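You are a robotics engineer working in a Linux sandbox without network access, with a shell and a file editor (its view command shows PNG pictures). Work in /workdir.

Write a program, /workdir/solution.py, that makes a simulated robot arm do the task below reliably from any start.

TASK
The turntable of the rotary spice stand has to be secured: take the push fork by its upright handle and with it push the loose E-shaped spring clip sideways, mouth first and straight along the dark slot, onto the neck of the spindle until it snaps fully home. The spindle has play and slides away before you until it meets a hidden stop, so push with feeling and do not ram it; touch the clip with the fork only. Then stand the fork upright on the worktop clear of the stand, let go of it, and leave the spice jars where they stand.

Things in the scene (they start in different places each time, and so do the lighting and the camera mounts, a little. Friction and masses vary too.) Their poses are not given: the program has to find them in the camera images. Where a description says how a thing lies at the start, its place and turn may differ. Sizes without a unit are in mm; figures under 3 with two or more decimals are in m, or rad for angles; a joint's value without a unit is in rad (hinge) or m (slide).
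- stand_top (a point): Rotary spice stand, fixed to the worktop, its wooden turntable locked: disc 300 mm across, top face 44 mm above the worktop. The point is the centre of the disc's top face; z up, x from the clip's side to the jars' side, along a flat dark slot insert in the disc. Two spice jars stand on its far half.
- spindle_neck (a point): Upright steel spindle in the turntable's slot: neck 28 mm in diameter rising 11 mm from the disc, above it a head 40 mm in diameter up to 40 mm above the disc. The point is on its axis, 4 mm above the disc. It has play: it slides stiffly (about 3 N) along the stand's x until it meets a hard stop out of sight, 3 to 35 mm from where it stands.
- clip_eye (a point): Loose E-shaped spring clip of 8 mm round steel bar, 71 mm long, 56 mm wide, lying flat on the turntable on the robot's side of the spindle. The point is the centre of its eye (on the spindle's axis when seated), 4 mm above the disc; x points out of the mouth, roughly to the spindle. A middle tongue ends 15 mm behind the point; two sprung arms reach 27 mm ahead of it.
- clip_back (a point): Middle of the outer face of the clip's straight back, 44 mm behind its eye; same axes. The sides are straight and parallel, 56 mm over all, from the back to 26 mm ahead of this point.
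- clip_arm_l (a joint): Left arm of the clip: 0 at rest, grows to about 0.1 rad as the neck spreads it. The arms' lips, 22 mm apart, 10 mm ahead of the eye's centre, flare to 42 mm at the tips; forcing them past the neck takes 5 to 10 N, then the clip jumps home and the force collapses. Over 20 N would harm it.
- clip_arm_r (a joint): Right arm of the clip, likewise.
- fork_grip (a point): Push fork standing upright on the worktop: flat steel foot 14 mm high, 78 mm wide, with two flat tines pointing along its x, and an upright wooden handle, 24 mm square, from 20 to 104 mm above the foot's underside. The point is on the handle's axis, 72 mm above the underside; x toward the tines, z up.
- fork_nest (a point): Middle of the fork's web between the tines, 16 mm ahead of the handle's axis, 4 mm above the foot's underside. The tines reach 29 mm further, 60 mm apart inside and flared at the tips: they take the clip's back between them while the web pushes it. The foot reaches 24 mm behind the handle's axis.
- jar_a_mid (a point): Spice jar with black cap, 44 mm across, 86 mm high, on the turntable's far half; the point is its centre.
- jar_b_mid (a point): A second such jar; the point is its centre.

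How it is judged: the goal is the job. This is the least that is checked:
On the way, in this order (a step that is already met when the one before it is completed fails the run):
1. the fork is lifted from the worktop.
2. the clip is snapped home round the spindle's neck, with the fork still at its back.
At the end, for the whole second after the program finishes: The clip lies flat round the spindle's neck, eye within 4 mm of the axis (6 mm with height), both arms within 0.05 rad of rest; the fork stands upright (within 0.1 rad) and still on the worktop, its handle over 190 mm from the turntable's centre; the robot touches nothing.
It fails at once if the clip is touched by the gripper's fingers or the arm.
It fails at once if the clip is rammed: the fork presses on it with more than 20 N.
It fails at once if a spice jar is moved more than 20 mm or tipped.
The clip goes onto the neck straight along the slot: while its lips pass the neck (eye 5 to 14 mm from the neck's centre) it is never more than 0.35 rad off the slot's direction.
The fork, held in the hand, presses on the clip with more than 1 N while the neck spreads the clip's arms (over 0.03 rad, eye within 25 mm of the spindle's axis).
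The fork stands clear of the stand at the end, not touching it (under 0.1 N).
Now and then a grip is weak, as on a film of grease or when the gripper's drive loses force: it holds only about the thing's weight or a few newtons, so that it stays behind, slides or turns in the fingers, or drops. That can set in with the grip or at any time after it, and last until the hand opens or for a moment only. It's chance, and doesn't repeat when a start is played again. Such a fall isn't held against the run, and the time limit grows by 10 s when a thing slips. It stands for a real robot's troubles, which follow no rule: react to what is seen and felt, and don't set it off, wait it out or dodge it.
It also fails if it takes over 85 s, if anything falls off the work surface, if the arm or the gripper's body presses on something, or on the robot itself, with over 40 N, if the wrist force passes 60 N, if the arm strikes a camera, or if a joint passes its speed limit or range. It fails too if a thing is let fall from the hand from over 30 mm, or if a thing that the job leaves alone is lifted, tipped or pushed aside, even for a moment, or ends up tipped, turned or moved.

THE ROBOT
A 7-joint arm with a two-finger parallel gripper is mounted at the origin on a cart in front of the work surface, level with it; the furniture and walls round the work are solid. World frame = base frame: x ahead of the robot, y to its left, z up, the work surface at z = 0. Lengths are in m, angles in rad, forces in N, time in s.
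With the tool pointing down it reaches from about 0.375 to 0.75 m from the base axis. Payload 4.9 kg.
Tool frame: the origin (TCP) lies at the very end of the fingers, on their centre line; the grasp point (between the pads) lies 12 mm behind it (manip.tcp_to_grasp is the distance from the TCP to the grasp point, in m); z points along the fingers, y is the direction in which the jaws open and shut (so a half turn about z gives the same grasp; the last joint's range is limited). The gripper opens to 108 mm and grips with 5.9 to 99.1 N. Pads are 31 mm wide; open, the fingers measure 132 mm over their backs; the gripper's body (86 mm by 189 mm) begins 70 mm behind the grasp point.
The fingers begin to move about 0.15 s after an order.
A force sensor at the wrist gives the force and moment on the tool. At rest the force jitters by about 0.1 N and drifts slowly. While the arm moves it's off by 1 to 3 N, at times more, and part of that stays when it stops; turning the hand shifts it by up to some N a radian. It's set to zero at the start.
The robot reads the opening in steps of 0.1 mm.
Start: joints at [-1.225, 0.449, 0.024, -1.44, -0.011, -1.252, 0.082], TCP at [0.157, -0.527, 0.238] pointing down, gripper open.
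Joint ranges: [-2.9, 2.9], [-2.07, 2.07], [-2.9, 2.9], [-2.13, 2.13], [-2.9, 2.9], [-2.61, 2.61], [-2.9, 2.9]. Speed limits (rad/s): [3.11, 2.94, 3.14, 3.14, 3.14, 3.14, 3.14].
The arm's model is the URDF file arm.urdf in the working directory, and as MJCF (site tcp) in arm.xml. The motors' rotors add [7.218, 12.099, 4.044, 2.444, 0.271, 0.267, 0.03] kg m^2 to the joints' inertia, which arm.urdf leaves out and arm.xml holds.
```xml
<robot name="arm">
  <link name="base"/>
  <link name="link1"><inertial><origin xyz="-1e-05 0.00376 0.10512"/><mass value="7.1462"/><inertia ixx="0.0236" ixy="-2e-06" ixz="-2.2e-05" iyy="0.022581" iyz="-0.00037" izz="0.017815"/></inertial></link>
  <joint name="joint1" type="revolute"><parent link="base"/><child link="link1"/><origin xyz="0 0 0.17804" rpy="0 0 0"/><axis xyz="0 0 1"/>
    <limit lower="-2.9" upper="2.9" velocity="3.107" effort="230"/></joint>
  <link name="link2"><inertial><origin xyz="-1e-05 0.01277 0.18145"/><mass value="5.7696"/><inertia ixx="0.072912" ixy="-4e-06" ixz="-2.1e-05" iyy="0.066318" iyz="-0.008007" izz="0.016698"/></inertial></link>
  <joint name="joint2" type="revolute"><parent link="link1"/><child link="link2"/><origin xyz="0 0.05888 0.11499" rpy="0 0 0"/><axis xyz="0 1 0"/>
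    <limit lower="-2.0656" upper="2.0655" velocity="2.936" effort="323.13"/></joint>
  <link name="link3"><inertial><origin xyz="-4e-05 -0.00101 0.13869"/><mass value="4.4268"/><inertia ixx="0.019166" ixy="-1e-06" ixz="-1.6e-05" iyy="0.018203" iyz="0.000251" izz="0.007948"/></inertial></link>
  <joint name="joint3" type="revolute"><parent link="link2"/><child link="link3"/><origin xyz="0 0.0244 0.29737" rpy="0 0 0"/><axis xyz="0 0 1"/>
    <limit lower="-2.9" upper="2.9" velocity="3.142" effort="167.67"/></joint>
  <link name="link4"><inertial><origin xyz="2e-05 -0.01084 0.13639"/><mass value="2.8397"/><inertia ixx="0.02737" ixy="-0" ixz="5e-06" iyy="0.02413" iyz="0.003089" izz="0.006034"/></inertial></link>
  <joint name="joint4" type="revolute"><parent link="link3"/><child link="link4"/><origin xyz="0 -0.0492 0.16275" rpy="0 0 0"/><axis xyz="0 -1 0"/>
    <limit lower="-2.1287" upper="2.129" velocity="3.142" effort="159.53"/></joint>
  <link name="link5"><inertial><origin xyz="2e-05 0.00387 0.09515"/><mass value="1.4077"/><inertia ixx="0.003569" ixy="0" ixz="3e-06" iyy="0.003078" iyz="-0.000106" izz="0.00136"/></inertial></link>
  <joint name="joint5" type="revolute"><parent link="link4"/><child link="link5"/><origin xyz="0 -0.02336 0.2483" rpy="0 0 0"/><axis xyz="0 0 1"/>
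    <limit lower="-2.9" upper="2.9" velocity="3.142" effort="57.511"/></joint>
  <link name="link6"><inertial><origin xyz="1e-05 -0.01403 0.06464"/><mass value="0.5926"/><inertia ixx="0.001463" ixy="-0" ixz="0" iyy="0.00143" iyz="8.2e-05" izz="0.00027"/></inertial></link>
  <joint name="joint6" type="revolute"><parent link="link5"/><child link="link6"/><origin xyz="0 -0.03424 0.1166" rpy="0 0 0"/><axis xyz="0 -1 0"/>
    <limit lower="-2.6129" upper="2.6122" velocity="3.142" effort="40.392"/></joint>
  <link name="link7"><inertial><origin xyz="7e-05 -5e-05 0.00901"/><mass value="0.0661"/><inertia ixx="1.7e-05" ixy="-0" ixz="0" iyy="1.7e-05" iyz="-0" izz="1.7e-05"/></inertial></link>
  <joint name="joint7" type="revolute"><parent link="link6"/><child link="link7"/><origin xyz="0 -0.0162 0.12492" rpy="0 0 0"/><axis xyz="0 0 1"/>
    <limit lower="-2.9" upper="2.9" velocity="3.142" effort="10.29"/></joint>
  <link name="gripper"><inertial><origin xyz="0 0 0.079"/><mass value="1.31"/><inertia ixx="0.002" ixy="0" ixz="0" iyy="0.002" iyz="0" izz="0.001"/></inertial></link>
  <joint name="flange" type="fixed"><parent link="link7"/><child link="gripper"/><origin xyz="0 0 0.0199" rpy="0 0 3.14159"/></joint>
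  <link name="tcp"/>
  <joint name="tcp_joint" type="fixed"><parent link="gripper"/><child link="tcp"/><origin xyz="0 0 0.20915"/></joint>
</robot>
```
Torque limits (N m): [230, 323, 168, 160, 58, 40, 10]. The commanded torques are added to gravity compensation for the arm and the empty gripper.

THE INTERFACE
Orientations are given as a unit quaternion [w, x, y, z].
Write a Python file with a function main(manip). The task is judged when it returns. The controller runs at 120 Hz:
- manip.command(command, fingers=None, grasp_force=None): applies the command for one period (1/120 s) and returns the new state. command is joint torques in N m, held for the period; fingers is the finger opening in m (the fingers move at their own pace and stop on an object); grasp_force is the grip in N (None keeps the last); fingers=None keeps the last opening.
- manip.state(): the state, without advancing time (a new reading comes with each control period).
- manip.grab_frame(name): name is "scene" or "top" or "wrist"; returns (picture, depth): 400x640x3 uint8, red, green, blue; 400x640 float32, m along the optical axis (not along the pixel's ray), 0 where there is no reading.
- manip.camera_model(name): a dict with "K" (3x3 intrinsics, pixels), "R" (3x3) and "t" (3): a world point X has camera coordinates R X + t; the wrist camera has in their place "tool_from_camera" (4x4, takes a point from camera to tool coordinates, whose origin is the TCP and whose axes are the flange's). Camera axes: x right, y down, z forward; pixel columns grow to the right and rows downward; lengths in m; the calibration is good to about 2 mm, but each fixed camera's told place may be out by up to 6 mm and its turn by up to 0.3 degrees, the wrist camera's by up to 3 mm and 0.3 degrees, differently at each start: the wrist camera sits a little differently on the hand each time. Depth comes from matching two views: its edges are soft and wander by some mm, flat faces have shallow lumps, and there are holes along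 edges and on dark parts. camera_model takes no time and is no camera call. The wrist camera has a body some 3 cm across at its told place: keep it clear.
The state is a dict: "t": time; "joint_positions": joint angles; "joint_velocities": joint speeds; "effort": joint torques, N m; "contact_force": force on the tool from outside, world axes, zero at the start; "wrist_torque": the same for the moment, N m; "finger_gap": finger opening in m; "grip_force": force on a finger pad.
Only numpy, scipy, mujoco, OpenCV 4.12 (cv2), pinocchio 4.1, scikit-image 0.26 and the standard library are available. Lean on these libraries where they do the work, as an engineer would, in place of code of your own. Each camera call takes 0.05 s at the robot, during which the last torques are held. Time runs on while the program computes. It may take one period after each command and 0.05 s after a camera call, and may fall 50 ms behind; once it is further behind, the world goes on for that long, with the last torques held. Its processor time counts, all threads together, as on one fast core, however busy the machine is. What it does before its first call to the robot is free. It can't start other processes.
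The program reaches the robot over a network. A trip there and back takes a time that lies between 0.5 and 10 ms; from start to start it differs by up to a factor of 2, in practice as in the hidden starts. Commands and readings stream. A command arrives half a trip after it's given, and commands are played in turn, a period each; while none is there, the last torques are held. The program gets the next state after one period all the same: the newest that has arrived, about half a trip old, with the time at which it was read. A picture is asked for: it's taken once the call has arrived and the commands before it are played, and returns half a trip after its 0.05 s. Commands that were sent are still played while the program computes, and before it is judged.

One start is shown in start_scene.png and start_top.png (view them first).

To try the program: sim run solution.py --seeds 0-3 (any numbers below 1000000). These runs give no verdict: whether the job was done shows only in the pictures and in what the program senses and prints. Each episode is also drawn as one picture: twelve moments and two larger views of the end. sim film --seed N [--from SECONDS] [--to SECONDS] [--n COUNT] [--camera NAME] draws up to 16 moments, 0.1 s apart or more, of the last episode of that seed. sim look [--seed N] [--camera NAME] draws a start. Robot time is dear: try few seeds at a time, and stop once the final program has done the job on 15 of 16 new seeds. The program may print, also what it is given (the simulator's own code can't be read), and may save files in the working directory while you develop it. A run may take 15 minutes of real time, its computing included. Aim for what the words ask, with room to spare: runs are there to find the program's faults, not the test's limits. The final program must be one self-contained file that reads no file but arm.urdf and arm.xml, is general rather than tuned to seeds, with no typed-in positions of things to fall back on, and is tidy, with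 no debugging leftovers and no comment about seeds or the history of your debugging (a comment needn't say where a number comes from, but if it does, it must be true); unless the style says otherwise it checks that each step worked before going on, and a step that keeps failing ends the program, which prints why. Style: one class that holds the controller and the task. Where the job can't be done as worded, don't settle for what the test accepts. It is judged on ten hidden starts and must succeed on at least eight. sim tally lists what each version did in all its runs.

View /workdir/start_scene.png

View /workdir/start_top.png

```bash
cd /workdir; ls -la; cat arm.xml; sim --help; nproc; python -V
```

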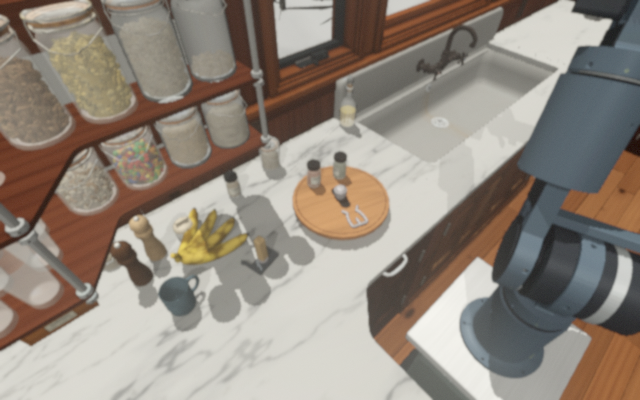

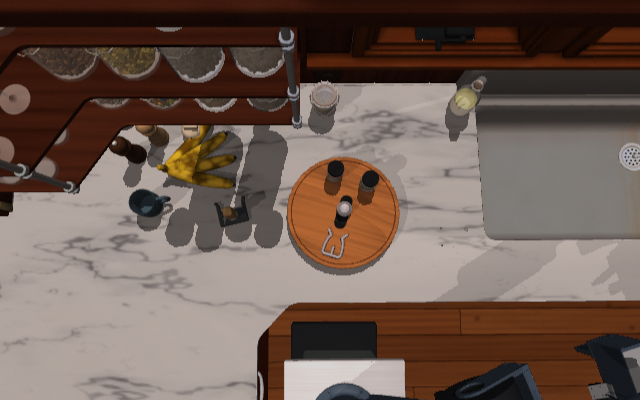

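```text
total 664
drwxr-xr-x  3 agent agent   4096 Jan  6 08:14 .
drwxr-xr-x 23 root  root    4096 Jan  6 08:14 ..
-rw-r--r--  1 agent agent   3480 Jan  1  1970 arm.urdf
-rw-r--r--  1 agent agent   2417 Jan  1  1970 arm.xml
drwxr-xr-x  2 agent agent   4096 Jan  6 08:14 pics
-rw-r--r--  1 agent agent 354169 Jan  1  1970 start_scene.png
-rw-r--r--  1 agent agent 301190 Jan  1  1970 start_top.png
<mujoco model="arm">
  <compiler angle="radian" eulerseq="XYZ"/>
  <worldbody>
    <body name="link1" pos="0 0 0.17804" euler="0 0 0">
      <joint name="joint1" axis="0 0 1" range="-2.9 2.9" armature="7.22"/>
      <inertial pos="-1e-05 0.00376 0.10512" mass="7.1462" fullinertia="0.0236 0.022581 0.017815 -2e-06 -2.2e-05 -0.00037"/>
      <body name="link2" pos="0 0.05888 0.11499" euler="0 0 0">
        <joint name="joint2" axis="0 1 0" range="-2.0656 2.0655" armature="12.1"/>
        <inertial pos="-1e-05 0.01277 0.18145" mass="5.7696" fullinertia="0.072912 0.066318 0.016698 -4e-06 -2.1e-05 -0.008007"/>
        <body name="link3" pos="0 0.0244 0.29737" euler="0 0 0">
          <joint name="joint3" axis="0 0 1" range="-2.9 2.9" armature="4.04"/>
          <inertial pos="-4e-05 -0.00101 0.13869" mass="4.4268" fullinertia="0.019166 0.018203 0.007948 -1e-06 -1.6e-05 0.000251"/>
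          <body name="link4" pos="0 -0.0492 0.16275" euler="0 0 0">
            <joint name="joint4" axis="0 -1 0" range="-2.1287 2.129" armature="2.44"/>
            <inertial pos="2e-05 -0.01084 0.13639" mass="2.8397" fullinertia="0.02737 0.02413 0.006034 -0 5e-06 0.003089"/>
            <body name="link5" pos="0 -0.02336 0.2483" euler="0 0 0">
              <joint name="joint5" axis="0 0 1" range="-2.9 2.9" armature="0.271"/>
              <inertial pos="2e-05 0.00387 0.09515" mass="1.4077" fullinertia="0.003569 0.003078 0.00136 0 3e-06 -0.000106"/>
              <body name="link6" pos="0 -0.03424 0.1166" euler="0 0 0">
                <joint name="joint6" axis="0 -1 0" range="-2.6129 2.6122" armature="0.267"/>
                <inertial pos="1e-05 -0.01403 0.06464" mass="0.5926" fullinertia="0.001463 0.00143 0.00027 -0 0 8.2e-05"/>
                <body name="link7" pos="0 -0.0162 0.12492" euler="0 0 0">
                  <joint name="joint7" axis="0 0 1" range="-2.9 2.9" armature="0.0297"/>
                  <inertial pos="7e-05 -5e-05 0.00901" mass="0.0661" fullinertia="1.7e-05 1.7e-05 1.7e-05 -0 0 -0"/>
                  <body name="gripper" pos="0 0 0.0199" euler="0 0 3.14159">
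                    <inertial pos="0 0 0.079" mass="1.31" diaginertia="0.002 0.002 0.001"/>
                    <site name="tcp" pos="0 0 0.20915"/>
                  </body>
                </body>
              </body>
            </body>
          </body>
        </body>
      </body>
    </body>
  </worldbody>
</mujoco>usage: sim [-h] {run,look,film,tally} ...

positional arguments:
  {run,look,film,tally}

options:
  -h, --help            show this help message and exit
4
Python 3.13.15
```

```bash
cd /workdir; sim run --help; sim look --help; sim film --help; for s in 1 2 3 4 5 6; do sim look --seed $s --camera top; done; sim look --seed 1 --camera wrist; ls pics
```

```text
usage: sim run [-h] [--seeds SEEDS] [--film] program

positional arguments:
  program

options:
  -h, --help     show this help message and exit
  --seeds SEEDS
  --film
usage: sim look [-h] [--seed SEED] [--camera CAMERA]

options:
  -h, --help       show this help message and exit
  --seed SEED
  --camera CAMERA
usage: sim film [-h] [--seed SEED] [--from START] [--to STOP] [--n N]
                [--camera CAMERA]

options:
  -h, --help       show this help message and exit
  --seed SEED
  --from START
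  --to STOP
  --n N
  --camera CAMERA
picture: /workdir/pics/look_1.png
picture: /workdir/pics/look_2.png
picture: /workdir/pics/look_3.png
picture: /workdir/pics/look_4.png
picture: /workdir/pics/look_5.png
picture: /workdir/pics/look_6.png
picture: /workdir/pics/look_7.png
look_1.png
look_2.png
look_3.png
look_4.png
look_5.png
look_6.png
look_7.png
```

```bash
cd /workdir; python -c "
import cv2,numpy as np
I=[cv2.imread(f'pics/look_{i}.png') for i in range(1,8)]
print([i.shape for i in I])
cv2.imwrite('m.png',np.vstack([np.hstack(I[i:i+2]) for i in (0,2,4)]))"
```

View /workdir/m.png

View /workdir/pics/look_7.png

```text
[(400, 640, 3), (400, 640, 3), (400, 640, 3), (400, 640, 3), (400, 640, 3), (400, 640, 3), (400, 640, 3)]
```

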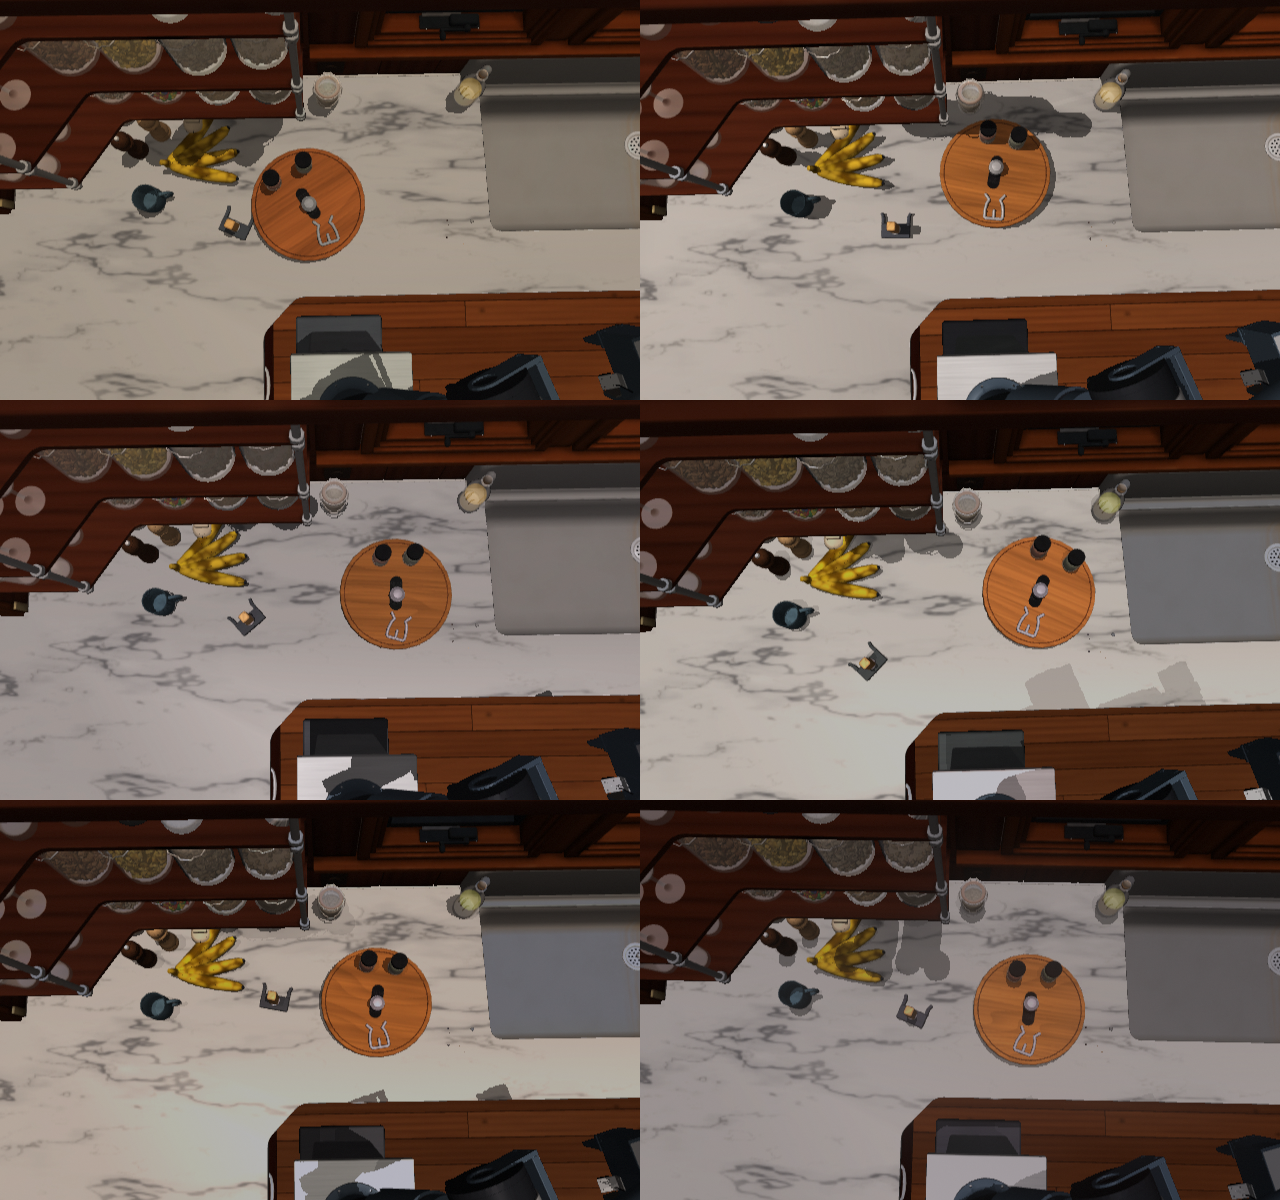

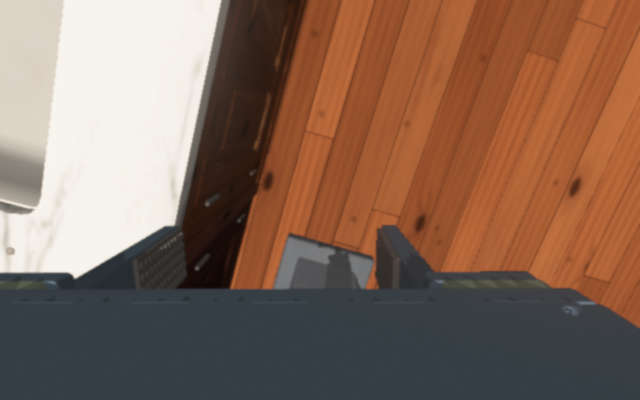

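```bash
cd /workdir; mkdir -p d; cat > grab.py <<'E'
import numpy as np, pickle, time, os
def main(manip):
    out={}
    s=manip.state(); print(s, manip.tcp_to_grasp, [a for a in dir(manip) if not a.startswith('_')])
    for n in ('top','scene','wrist'):
        out[n]=(manip.grab_frame(n),manip.camera_model(n)); print(n,out[n][1])
    out['s']=manip.state()
    pickle.dump(out,open('d/start_%d.pkl'%time.time_ns(),'wb'))
E
sim run grab.py --seeds 1-2; ls d
```

```text
seed 1: ran (1.45 s)
  peaks (forces smoothed over 0.04 s; joint_speed as a share of its limit): {'wrist_N': 0.02, 'joint_speed': 0.0}
  printed:
    {'t': 0.0, 'joint_positions': array([-1.22479879,  0.44992527,  0.02434644, -1.44057228, -0.01105363,
           -1.25232436,  0.0815977 ]), 'joint_velocities': array([-0.00200032, -0.00010678,  0.00250646,  0.00193504,  0.00139108,
            0.00181993,  0.00102054]), 'effort': array([-5.62192054e-03, -3.99074242e+01, -2.03973117e+00,  1.48172442e+01,
           -8.46008185e-01,  1.36632769e-03,  5.78114397e-03]), 'contact_force': array([0., 0., 0.]), 'wrist_torque': array([ 0.00247457, -0.00566171,  0.00167507]), 'grip_force': 0.0, 'finger_gap': 0.10759} 0.0115 ['IKError', 'camera_model', 'command', 'grab_frame', 'state', 'tcp_to_grasp']
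    top {'K': array([[513.00225515,   0.        , 321.4843728 ],
           [  0.        , 513.00225515, 204.96083448],
           [  0.        ,   0.        ,   1.        ]]), 'R': array([[-0.0191947 , -0.99980604,  0.00440922],
           [-0.99314452,  0.01855784, -0.11541043],
           [ 0.11530622, -0.00659426, -0.9933081 ]]), 't': array([0.08700532, 0.53441852, 1.3269078 ])}
    scene {'K': array([[333.82684432,   0.        , 320.62943787],
           [  0.        , 333.82684432, 194.06893838],
           [  0.        ,   0.        ,   1.        ]]), 'R': array([[-0.67082589, -0.7416001 , -0.00468168],
           [-0.55519361,  0.50637433, -0.65980685],
           [ 0.49168351, -0.44001628, -0.75142065]]), 't': array([0.45548631, 0.3201606 , 0.78800261])}
    wrist {'K': array([[351.73466473,   0.        , 324.29790731],
           [  0.        , 351.73466473, 205.48198458],
           [  0.        ,   0.        ,   1.        ]]), 'tool_from_camera': array([[-9.31454050e-05, -9.73891292e-01, -2.27014850e-01,
             6.79532599e-02],
           [ 9.99999830e-01,  3.98063286e-05, -5.81073995e-04,
             2.33454449e-02],
           [ 5.74939531e-04, -2.27014866e-01,  9.73891123e-01,
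            -1.88516811e-01],
           [ 0.00000000e+00,  0.00000000e+00,  0.00000000e+00,
             1.00000000e+00]])}
seed 2: ran (1.45 s)
  peaks (forces smoothed over 0.04 s; joint_speed as a share of its limit): {'wrist_N': 0.02, 'joint_speed': 0.0}
  printed:
    {'t': 0.0, 'joint_positions': array([-1.22479134,  0.44992546,  0.02435   , -1.44056729, -0.01105966,
           -1.25231992,  0.08160139]), 'joint_velocities': array([ 0.00143374,  0.00082079,  0.0013896 , -0.00177101,  0.00110409,
            0.00063371,  0.00030191]), 'effort': array([-6.59586324e-03, -3.99132889e+01, -2.04928059e+00,  1.48095687e+01,
           -8.49949316e-01, -6.53999222e-04, -1.02992493e-03]), 'contact_force': array([0., 0., 0.]), 'wrist_torque': array([ 0.00062321,  0.00325134, -0.0017708 ]), 'grip_force': 0.0, 'finger_gap': 0.10759} 0.0115 ['IKError', 'camera_model', 'command', 'grab_frame', 'state', 'tcp_to_grasp']
    top {'K': array([[513.00225515,   0.        , 321.4843728 ],
           [  0.        , 513.00225515, 204.96083448],
           [  0.        ,   0.        ,   1.        ]]), 'R': array([[-0.02920653, -0.9995501 , -0.00682403],
           [-0.99029713,  0.02986273, -0.13571961],
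           [ 0.13586234,  0.00279392, -0.99072379]]), 't': array([0.09855124, 0.55092877, 1.34522534])}
    scene {'K': array([[333.82684432,   0.        , 320.62943787],
           [  0.        , 333.82684432, 194.06893838],
           [  0.        ,   0.        ,   1.        ]]), 'R': array([[-6.82553043e-01, -7.30836021e-01, -2.31092389e-04],
           [-5.51460067e-01,  5.15235085e-01, -6.56067528e-01],
           [ 4.79596849e-01, -4.47673450e-01, -7.54702157e-01]]), 't': array([0.41952644, 0.31418454, 0.80190288])}
    wrist {'K': array([[351.73466473,   0.        , 324.29790731],
           [  0.        , 351.73466473, 205.48198458],
           [  0.        ,   0.        ,   1.        ]]), 'tool_from_camera': array([[-9.31454050e-05, -9.73891292e-01, -2.27014850e-01,
             6.79547057e-02],
           [ 9.99999830e-01,  3.98063286e-05, -5.81073995e-04,
             2.33478836e-02],
           [ 5.74939531e-04, -2.27014866e-01,  9.73891123e-01,
            -1.88516418e-01],
           [ 0.00000000e+00,  0.00000000e+00,  0.00000000e+00,
             1.00000000e+00]])}
2 run
start_1799223398940114134.pkl
start_1799223399122859296.pkl
```

```bash
cd /workdir; cat > u.py <<'E'
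import numpy as np, cv2, pickle, glob
def cloud(d,K,R,t):
    v,u=np.mgrid[:400,:640]
    P=np.stack([(u-K[0,2])/K[0,0]*d,(v-K[1,2])/K[1,1]*d,d],-1)
    return (P-t)@R
def cm(z,lo,hi,valid):
    im=cv2.applyColorMap(np.clip((z-lo)/(hi-lo)*255,0,255).astype(np.uint8),cv2.COLORMAP_TURBO); im[~valid]=0; return im
E
python -c "
from u import *
import mujoco
o=pickle.load(open(sorted(glob.glob('d/start*'))[0],'rb'))
rows=[]
for n in ('top','scene'):
    (im,d),c=o[n]; P=cloud(d,c['K'],c['R'],c['t']); print(n,-c['R'].T@c['t'])
    rows.append(np.hstack([cm(P[...,2],-.02,.15,d>0),cm(P[...,2],0,1,d>0)]))
    if n=='top':
        for p in [(300,120),(300,100),(200,110),(100,60),(400,30),(300,205),(300,290),(300,75)]: print(p,P[p[1],p[0]])
        z=np.hstack([cv2.resize(x[120:280,200:400],None,fx=3.2,fy=3.2,interpolation=cv2.INTER_NEAREST) for x in (im[...,::-1],cm(P[...,2],-.02,.15,d>0))])
rows.append(z)
cv2.imwrite('m.png',np.vstack(rows))
m=mujoco.MjModel.from_xml_path('arm.xml');D=mujoco.MjData(m);D.qpos[:]=o['s']['joint_positions'];mujoco.mj_forward(m,D);print(D.site_xpos,D.site_xmat.reshape(3,3),D.xpos)
"
```

View /workdir/m.png

```text
top [0.36569606 0.07829621 1.40819109]
(300, 120) [0.73901258 0.12753023 0.20804638]
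(300, 100) [0.74480287 0.12131223 0.33385163]
(200, 110) [0.77077611 0.36894124 0.21069881]
(100, 60) [0.79761839 0.50779733 0.45074285]
(400, 30) [ 0.93069546 -0.11484781  0.26951014]
(300, 205) [0.56037898 0.14175122 0.00082277]
(300, 290) [0.32829689 0.14681977 0.00893846]
(300, 75) [0.74508793 0.11456649 0.4732531 ]
scene [0.07501918 0.50371676 0.81142106]
[[ 0.15712778 -0.52683607  0.23798139]] [[ 2.85748465e-01 -9.58304607e-01 -3.08098815e-04]
 [-9.58304024e-01 -2.85748631e-01  1.05720151e-03]
 [-1.10115989e-03 -6.84137500e-06 -9.99999394e-01]] [[ 0.          0.          0.        ]
 [ 0.          0.          0.17804   ]
 [ 0.05539076  0.01996794  0.29303   ]
 [ 0.122203   -0.09341925  0.56080555]
 [ 0.10030161 -0.1776995   0.70683764]
 [ 0.16406172 -0.40575639  0.62858623]
 [ 0.17233239 -0.52133114  0.59195274]
 [ 0.15719835 -0.52707822  0.46703125]
 [ 0.15719222 -0.52705718  0.44713127]]
```

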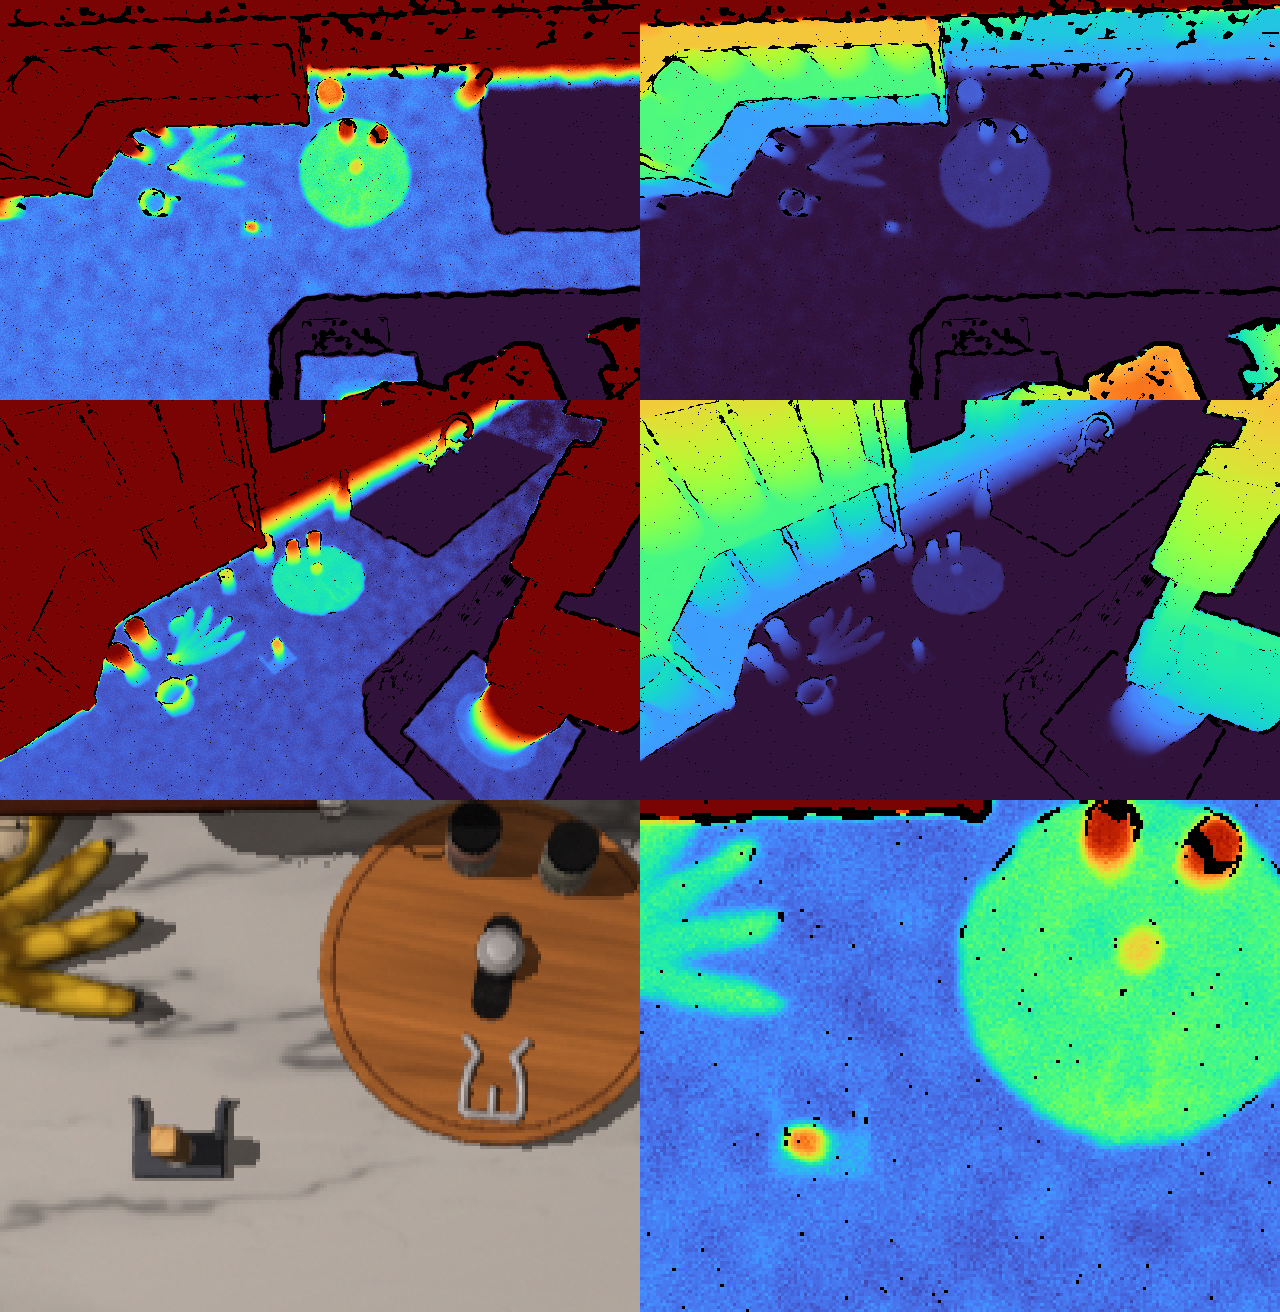

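```bash
cd /workdir; cat > ex1.py <<'E'
import numpy as np, pickle, time, mujoco, cv2
from scipy.spatial.transform import Rotation as Rot
DT=1/120
def down(yaw):
    c,s=np.cos(yaw),np.sin(yaw); return np.array([[c,s,0],[s,-c,0],[0,0,-1.]])
class R:
    def __init__(s,manip):
        s.m=mujoco.MjModel.from_xml_path('arm.xml'); s.m.opt.gravity[:]=0; s.d=mujoco.MjData(s.m); s.manip=manip
        s.s=manip.state(); s.q=s.s['joint_positions'].copy(); s.v=np.zeros(7); s.I=np.zeros(7); s.log=[]; s.fr=[]
        s.p,Rm,_=s.fk(s.q); s.yaw=np.arctan2(Rm[1,0],Rm[0,0]); s.g=None; s.f=None
    def fk(s,q):
        s.d.qpos[:]=q; mujoco.mj_kinematics(s.m,s.d); mujoco.mj_comPos(s.m,s.d); J=np.zeros((6,7)); mujoco.mj_jacSite(s.m,s.d,J[:3],J[3:],0)
        return s.d.site_xpos[0].copy(),s.d.site_xmat[0].reshape(3,3).copy(),J
    def tick(s):
        q=s.q.copy()
        for i in range(2):
            p,Rm,J=s.fk(q); e=np.r_[s.p-p,Rot.from_matrix(down(s.yaw)@Rm.T).as_rotvec()]
            Jr=J[:,[0,1,3,4,5,6]]; q[[0,1,3,4,5,6]]+=np.linalg.solve(Jr.T@Jr+1e-6*np.eye(6),Jr.T@e)
        v=(q-s.q)/DT; a=np.clip((v-s.v)/DT,-10,10); s.q,s.v=q,v
        qm,vm=s.s['joint_positions'],s.s['joint_velocities']
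        e=q-2*DT*v-qm; w=np.array([18,18,18,18,24,24,30.])
        s.I+=e*DT*4
        s.d.qpos[:]=qm; s.d.qvel[:]=v; s.d.qacc[:]=a; mujoco.mj_inverse(s.m,s.d); M=np.zeros((7,7)); mujoco.mj_fullM(s.m,M,s.d.qM) if hasattr(s.d,'qM') else mujoco.mj_fullM(s.m,s.d,M)
        tau=s.d.qfrc_inverse+M@(w*w*(e+s.I)+1.7*w*(v-DT*a-vm))
        s.s=s.manip.command(tau,s.g,s.f)
        s.log.append(np.r_[s.s['t'],q,s.s['joint_positions'],s.s['joint_velocities'],tau,s.d.qfrc_inverse,s.s['contact_force'],s.s['wrist_torque'],s.s['finger_gap'],s.s['grip_force'],s.p-s.fk(s.s['joint_positions'])[0]])
    def move(s,p,yaw,T,w=.4):
        p0,y0=s.p.copy(),s.yaw; n=int(T/DT)
        for i in range(1,n+1):
            u=i/n; u=u**3*(10-15*u+6*u*u); s.p=p0+u*(np.array(p)-p0); s.yaw=y0+u*(yaw-y0); s.tick()
        for i in range(int(w/DT)): s.tick()
    def snap(s,n='wrist'):
        f=s.manip.grab_frame(n); c=s.manip.camera_model(n); p,Rm,_=s.fk(s.s['joint_positions']); s.fr.append((n,f,c,p,Rm)); s.tick()
def main(manip):
    r=R(manip); r.snap('top'); r.snap('scene')
    r.move([.42,-.3,.24],-.6,1.5,0); r.move([.5,-.02,.2],0,1.5); r.snap()
    r.move([.5,-.02,.12],0,1); r.snap()
    r.move([.46,.25,.2],0,1.5); r.snap()
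    r.move([.46,.25,.13],0,1); r.snap()
    r.move([.46,.25,.13],1.5,1.5); r.snap()
    r.g=.024; r.move(r.p,r.yaw,1); r.snap()
    pickle.dump((np.array(r.log),r.fr),open('d/ex1.pkl','wb'))
E
sim run ex1.py --seeds 2; python -c "import matplotlib" ; python -c "import mujoco; print(mujoco.__version__, mujoco.mj_fullM.__doc__)"
```

```text
seed 2: stopped at 0.05 s: the program stopped with an error, or used up its computing time (0.05 s)
  peaks (forces smoothed over 0.04 s; joint_speed as a share of its limit): {'wrist_N': 0.01, 'joint_speed': 0.0}
  printed:
    Traceback (most recent call last):
      File "/workdir/ex1.py", line 35, in main
        r=R(manip); r.snap('top'); r.snap('scene')
                    ~~~~~~^^^^^^^
      File "/workdir/ex1.py", line 33, in snap
        f=s.manip.grab_frame(n); c=s.manip.camera_model(n); p,Rm,_=s.fk(s.s['joint_positions']); s.fr.append((n,f,c,p,Rm)); s.tick()
                                                                                                                            ~~~~~~^^
      File "/workdir/ex1.py", line 23, in tick
        s.d.qpos[:]=qm; s.d.qvel[:]=v; s.d.qacc[:]=a; mujoco.mj_inverse(s.m,s.d); M=np.zeros((7,7)); mujoco.mj_fullM(s.m,M,s.d.qM) if hasattr(s.d,'qM') else mujoco.mj_fullM(s.m,s.d,M)
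                                                                                                     ~~~~~~~~~~~~~~~^^^^^^^^^^^^^^
    TypeError: mj_fullM(): incompatible function arguments. The following argument types are supported:
        1. (m: mujoco._structs.MjModel, d: mujoco._structs.MjData, dst: typing.Annotated[numpy.typing.NDArray[numpy.float64], "[m, n]", "flags.writeable", "flags.c_contiguous"]) -> None
    
    Invoked with: <mujoco._structs.MjModel object at 0x7fe1ffddc530>, array([[0., 0., 0., 0., 0., 0., 0.],
           [0., 0., 0., 0., 0., 0., 0.],
           [0., 0., 0., 0., 0., 0., 0.],
           [0., 0., 0., 0., 0., 0., 0.],
           [0., 0., 0., 0., 0., 0., 0.],
           [0., 0., 0., 0., 0., 0., 0.],
           [0., 0., 0., 0., 0., 0., 0.]]), array([ 8.86063080e+00,  1.51069062e+01, -2.48873952e-01,  4.72008391e+00,
            2.00899916e-01,  8.94969769e-01,  3.09835479e+00,  1.89607377e-02,
           -6.16496525e-01,  1.28326674e-02,  3.43022345e-01, -4.07019255e-02,
            1.47858173e-01,  4.42911044e-02,  1.74981823e-01,  3.39733694e-01,
           -5.37487415e-03,  1.11431783e-01,  3.89433759e-02,  2.92077147e-02,
            1.52460280e-02,  3.07170005e-02, -3.90653952e-07,  3.19110046e-04,
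            9.93755493e-06, -9.14549692e-04, -4.40874445e-07, -1.01445488e-03])
1 run
3.10.0 mj_fullM(m: mujoco._structs.MjModel, d: mujoco._structs.MjData, dst: typing.Annotated[numpy.typing.NDArray[numpy.float64], "[m, n]", "flags.writeable", "flags.c_contiguous"]) -> None

Convert sparse inertia matrix into full (i.e. dense) matrix.

Traceback (most recent call last):
  File "<string>", line 1, in <module>
    import matplotlib
ModuleNotFoundError: No module named 'matplotlib'
```

```bash
cd /workdir; sed -i "s/mujoco.mj_fullM(s.m,M,s.d.qM) if hasattr(s.d,'qM') else //" ex1.py; sim run ex1.py --seeds 2
cat >> u.py <<'E'
def plot(t,Ys,names,fn='p.png',W=1300,H=170):
    cols=[(0,0,220),(0,150,0),(220,0,0),(0,160,200),(200,0,200),(160,160,0),(0,0,0)]
    out=[]
    for Y,n in zip(Ys,names):
        Y=np.asarray(Y).reshape(len(t),-1); im=np.full((H,W,3),255,np.uint8); lo,hi=np.nanmin(Y),np.nanmax(Y)+1e-9
        X=(t-t[0])/(t[-1]-t[0])*(W-1); f=lambda y:(H-5-(y-lo)/(hi-lo)*(H-10))
        for k in range(int(np.ceil(t[0])),int(t[-1])+1):
            x=int((k-t[0])/(t[-1]-t[0])*(W-1)); cv2.line(im,(x,0),(x,H),(225,225,225)); cv2.putText(im,str(k),(x,H-3),0,.35,(90,90,90))
        cv2.line(im,(0,int(f(0))),(W,int(f(0))),(170,170,170))
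        for j in range(Y.shape[1]): cv2.polylines(im,[np.c_[X,f(Y[:,j])].astype(np.int32)],False,cols[j%7])
        cv2.putText(im,f'{n} [{lo:.4g},{hi:.4g}]',(5,14),0,.5,(0,0,0)); im[-1]=0; out.append(im)
    cv2.imwrite(fn,np.vstack(out))
E
python -c "
from u import *
L,fr=pickle.load(open('d/ex1.pkl','rb'))
plot(L[:,0],[L[:,1:8]-L[:,8:15],L[:,15:22],L[:,22:29]-L[:,29:36],L[:,36:39],L[:,39:42],L[:,44:47]],['qerr','v','tau fb','F','T','perr'])
rows=[]
for n,(im,d),c,p,R in fr[2:]:
    T=np.eye(4);T[:3,:3]=R;T[:3,3]=p;T=np.linalg.inv(T@c['tool_from_camera']);P=cloud(d,c['K'],T[:3,:3],T[:3,3])
    rows.append(np.hstack([im[...,::-1],cm(P[...,2],-.01,.11,d>0)]))
cv2.imwrite('m.png',np.vstack(rows[:3]));cv2.imwrite('m2.png',np.vstack(rows[3:]))
"
```

View /workdir/m.png

View /workdir/m2.png

View /workdir/p.png

```text
seed 2: ran (13.17 s)
  peaks (forces smoothed over 0.04 s; joint_speed as a share of its limit): {'wrist_N': 6.87, 'joint_speed': 0.6}
seed 2 drawn, picture: /workdir/pics/film_4_2.png
1 run
```

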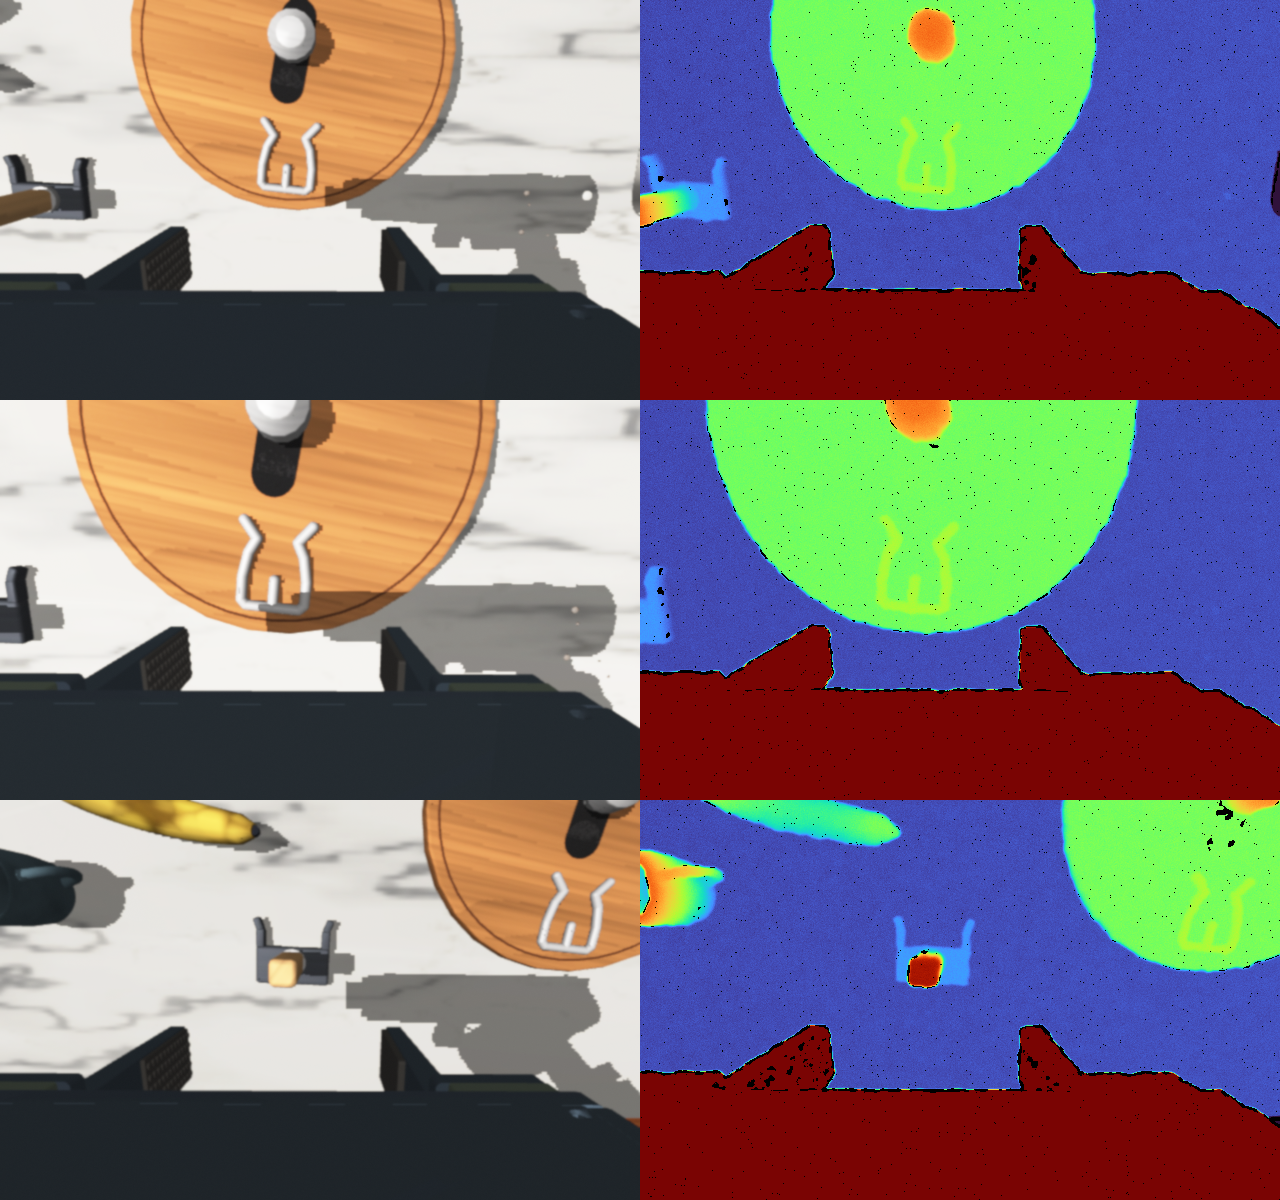

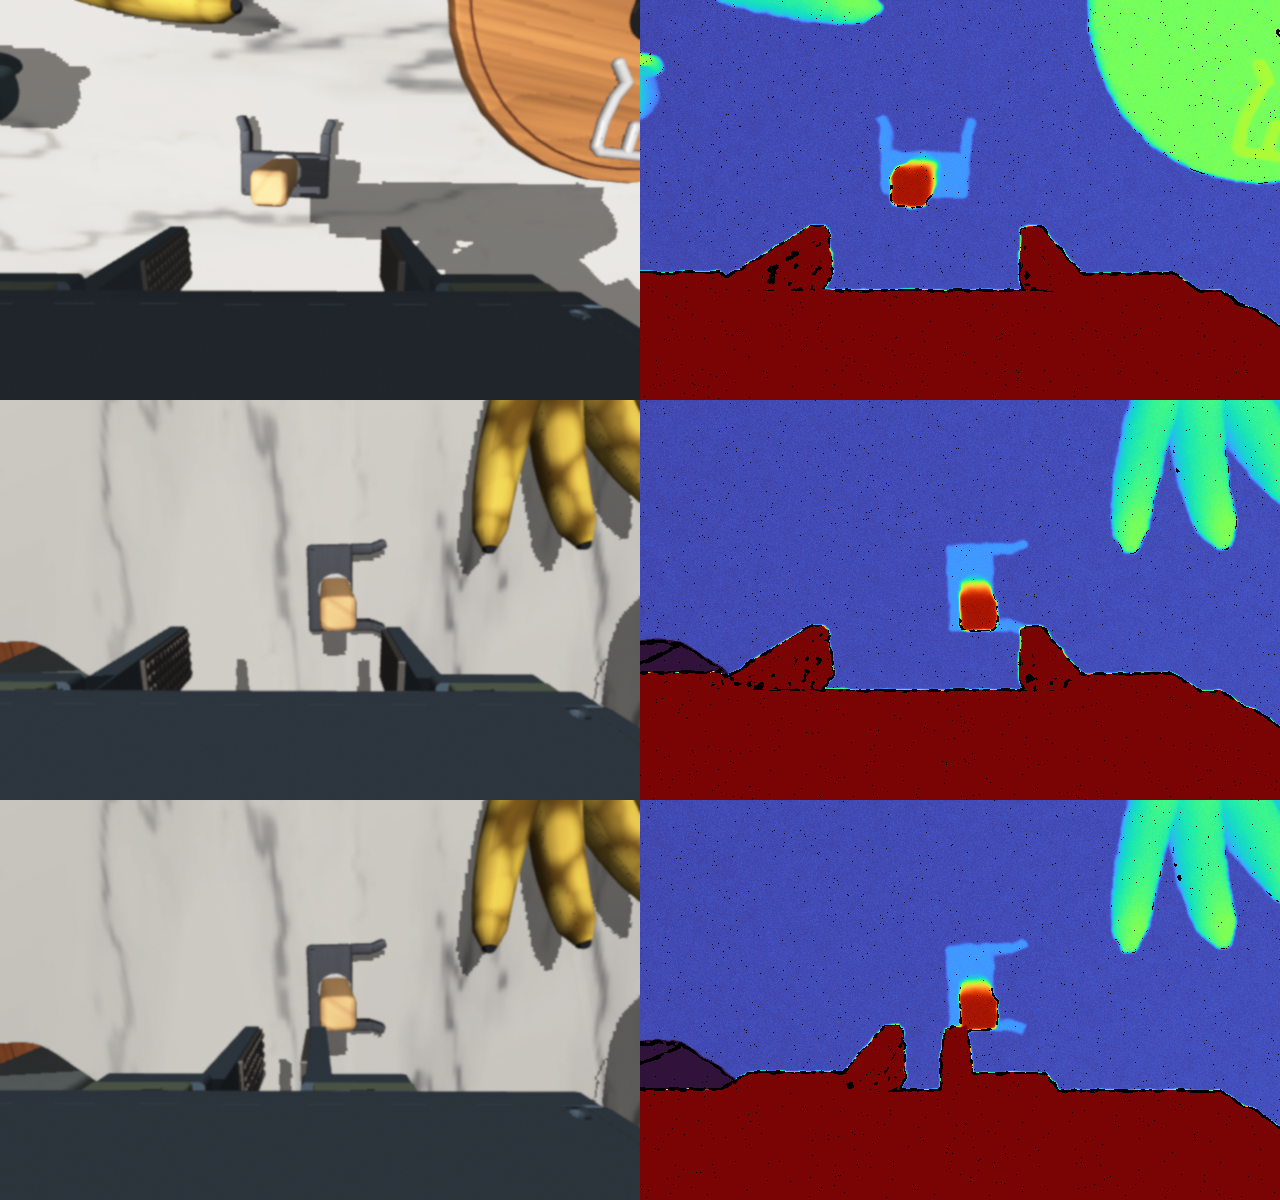

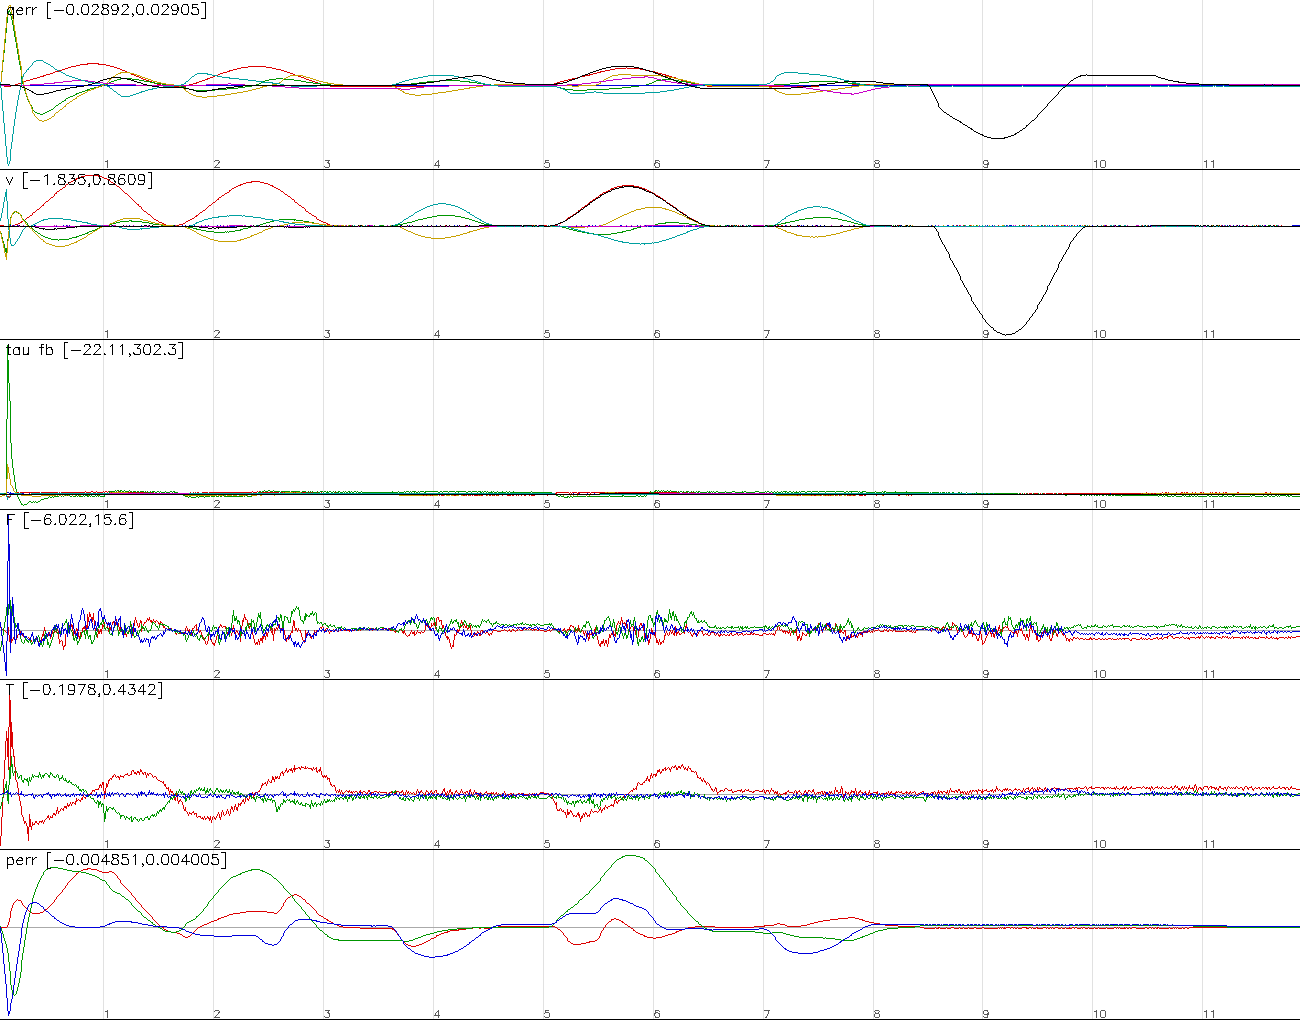

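```bash
cd /workdir; cat >> u.py <<'E'
def cam(fr):
    n,(im,d),c,p,R=fr
    if n!='wrist': return im,d,c['K'],c['R'],c['t']
    T=np.eye(4);T[:3,:3]=R;T[:3,3]=p;T=np.linalg.inv(T@c['tool_from_camera']); return im,d,c['K'],T[:3,:3],T[:3,3]
def ortho(src,K,R,t,c,yaw,z,half,res):
    a=np.arange(-half,half,res); X,Y=np.meshgrid(-a,-a,indexing='ij'); C,S=np.cos(yaw),np.sin(yaw)
    P=np.stack([c[0]+C*X-S*Y,c[1]+S*X+C*Y,0*X+z],-1)@R.T+t; uv=(P@K.T); uv=(uv[...,:2]/uv[...,2:]).astype(np.float32)
    return cv2.remap(src,uv[...,0],uv[...,1],cv2.INTER_LINEAR)
def grid(im,step):
    im=im.copy(); n=im.shape[0]//2
    for k in range(-20,21):
        x=n+k*step
        if 0<=x<im.shape[0]:
            im[x,::3]=(0,0,255) if k==0 else (255,0,0); im[::3,x]=(0,0,255) if k==0 else (255,0,0)
    return im
E
python -c "
from u import *
L,fr=pickle.load(open('d/ex1.pkl','rb'))
k=L[:,0]>.8
for j in range(7):
    v=L[k,15+j]; f=(L[k,22+j]-L[k,29+j]); mm=abs(v)>.02
    if mm.sum()>20: print(j,np.linalg.lstsq(np.c_[np.sign(v),v][mm],f[mm],rcond=None)[0], f[mm].std())
print(np.unique(np.round(np.diff(L[:,0])*120,2),return_counts=True))
rows=[]
for i,c,z,lo,hi in [(3,(.565,-.018),.048,.04,.054),(5,(.495,.268),.014,-.003,.02)]:
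    im,d,K,R,t=cam(fr[i]);P=cloud(d,K,R,t)
    print(np.median(P[...,2][(abs(P[...,2])<.004)]),np.median(P[...,2][(abs(P[...,2]-.044)<.004)]))
    rows.append(np.hstack([grid(ortho(x,K,R,t,c,0,z,.06,.0002),50) for x in (im[...,::-1].copy(),cm(P[...,2],lo,hi,d>0))]))
for f in fr[4:7]:
    im,d,K,R,t=cam(f);P=cloud(d,K,R,t); m=(abs(P[...,2]-.104)<.006)&(np.hypot(P[...,0]-.49,P[...,1]-.27)<.05)&(d>0); print(P[m].mean(0))
cv2.imwrite('m.png',np.vstack(rows))
"
```

View /workdir/m.png

```text
0 [1.97635576 2.43216009] 0.7165624923867792
1 [ 4.72739144 -0.15041168] 4.44640094063275
3 [ 1.94520828 -0.05863737] 1.9301005611912507
5 [0.39469662 0.11198061] 0.3966311911038591
6 [0.10600784 0.17798473] 0.23606740967500742
(array([1.  , 1.01, 7.  , 7.01, 7.99]), array([912, 456,   3,   3,   1]))
-0.00014326081142091967 0.04359011007306586
-0.0002477528474829161 0.04387135658808953
[0.48952247 0.26048823 0.1026669 ]
[0.48969384 0.26036497 0.10257121]
[0.49304541 0.26117123 0.10266048]
```

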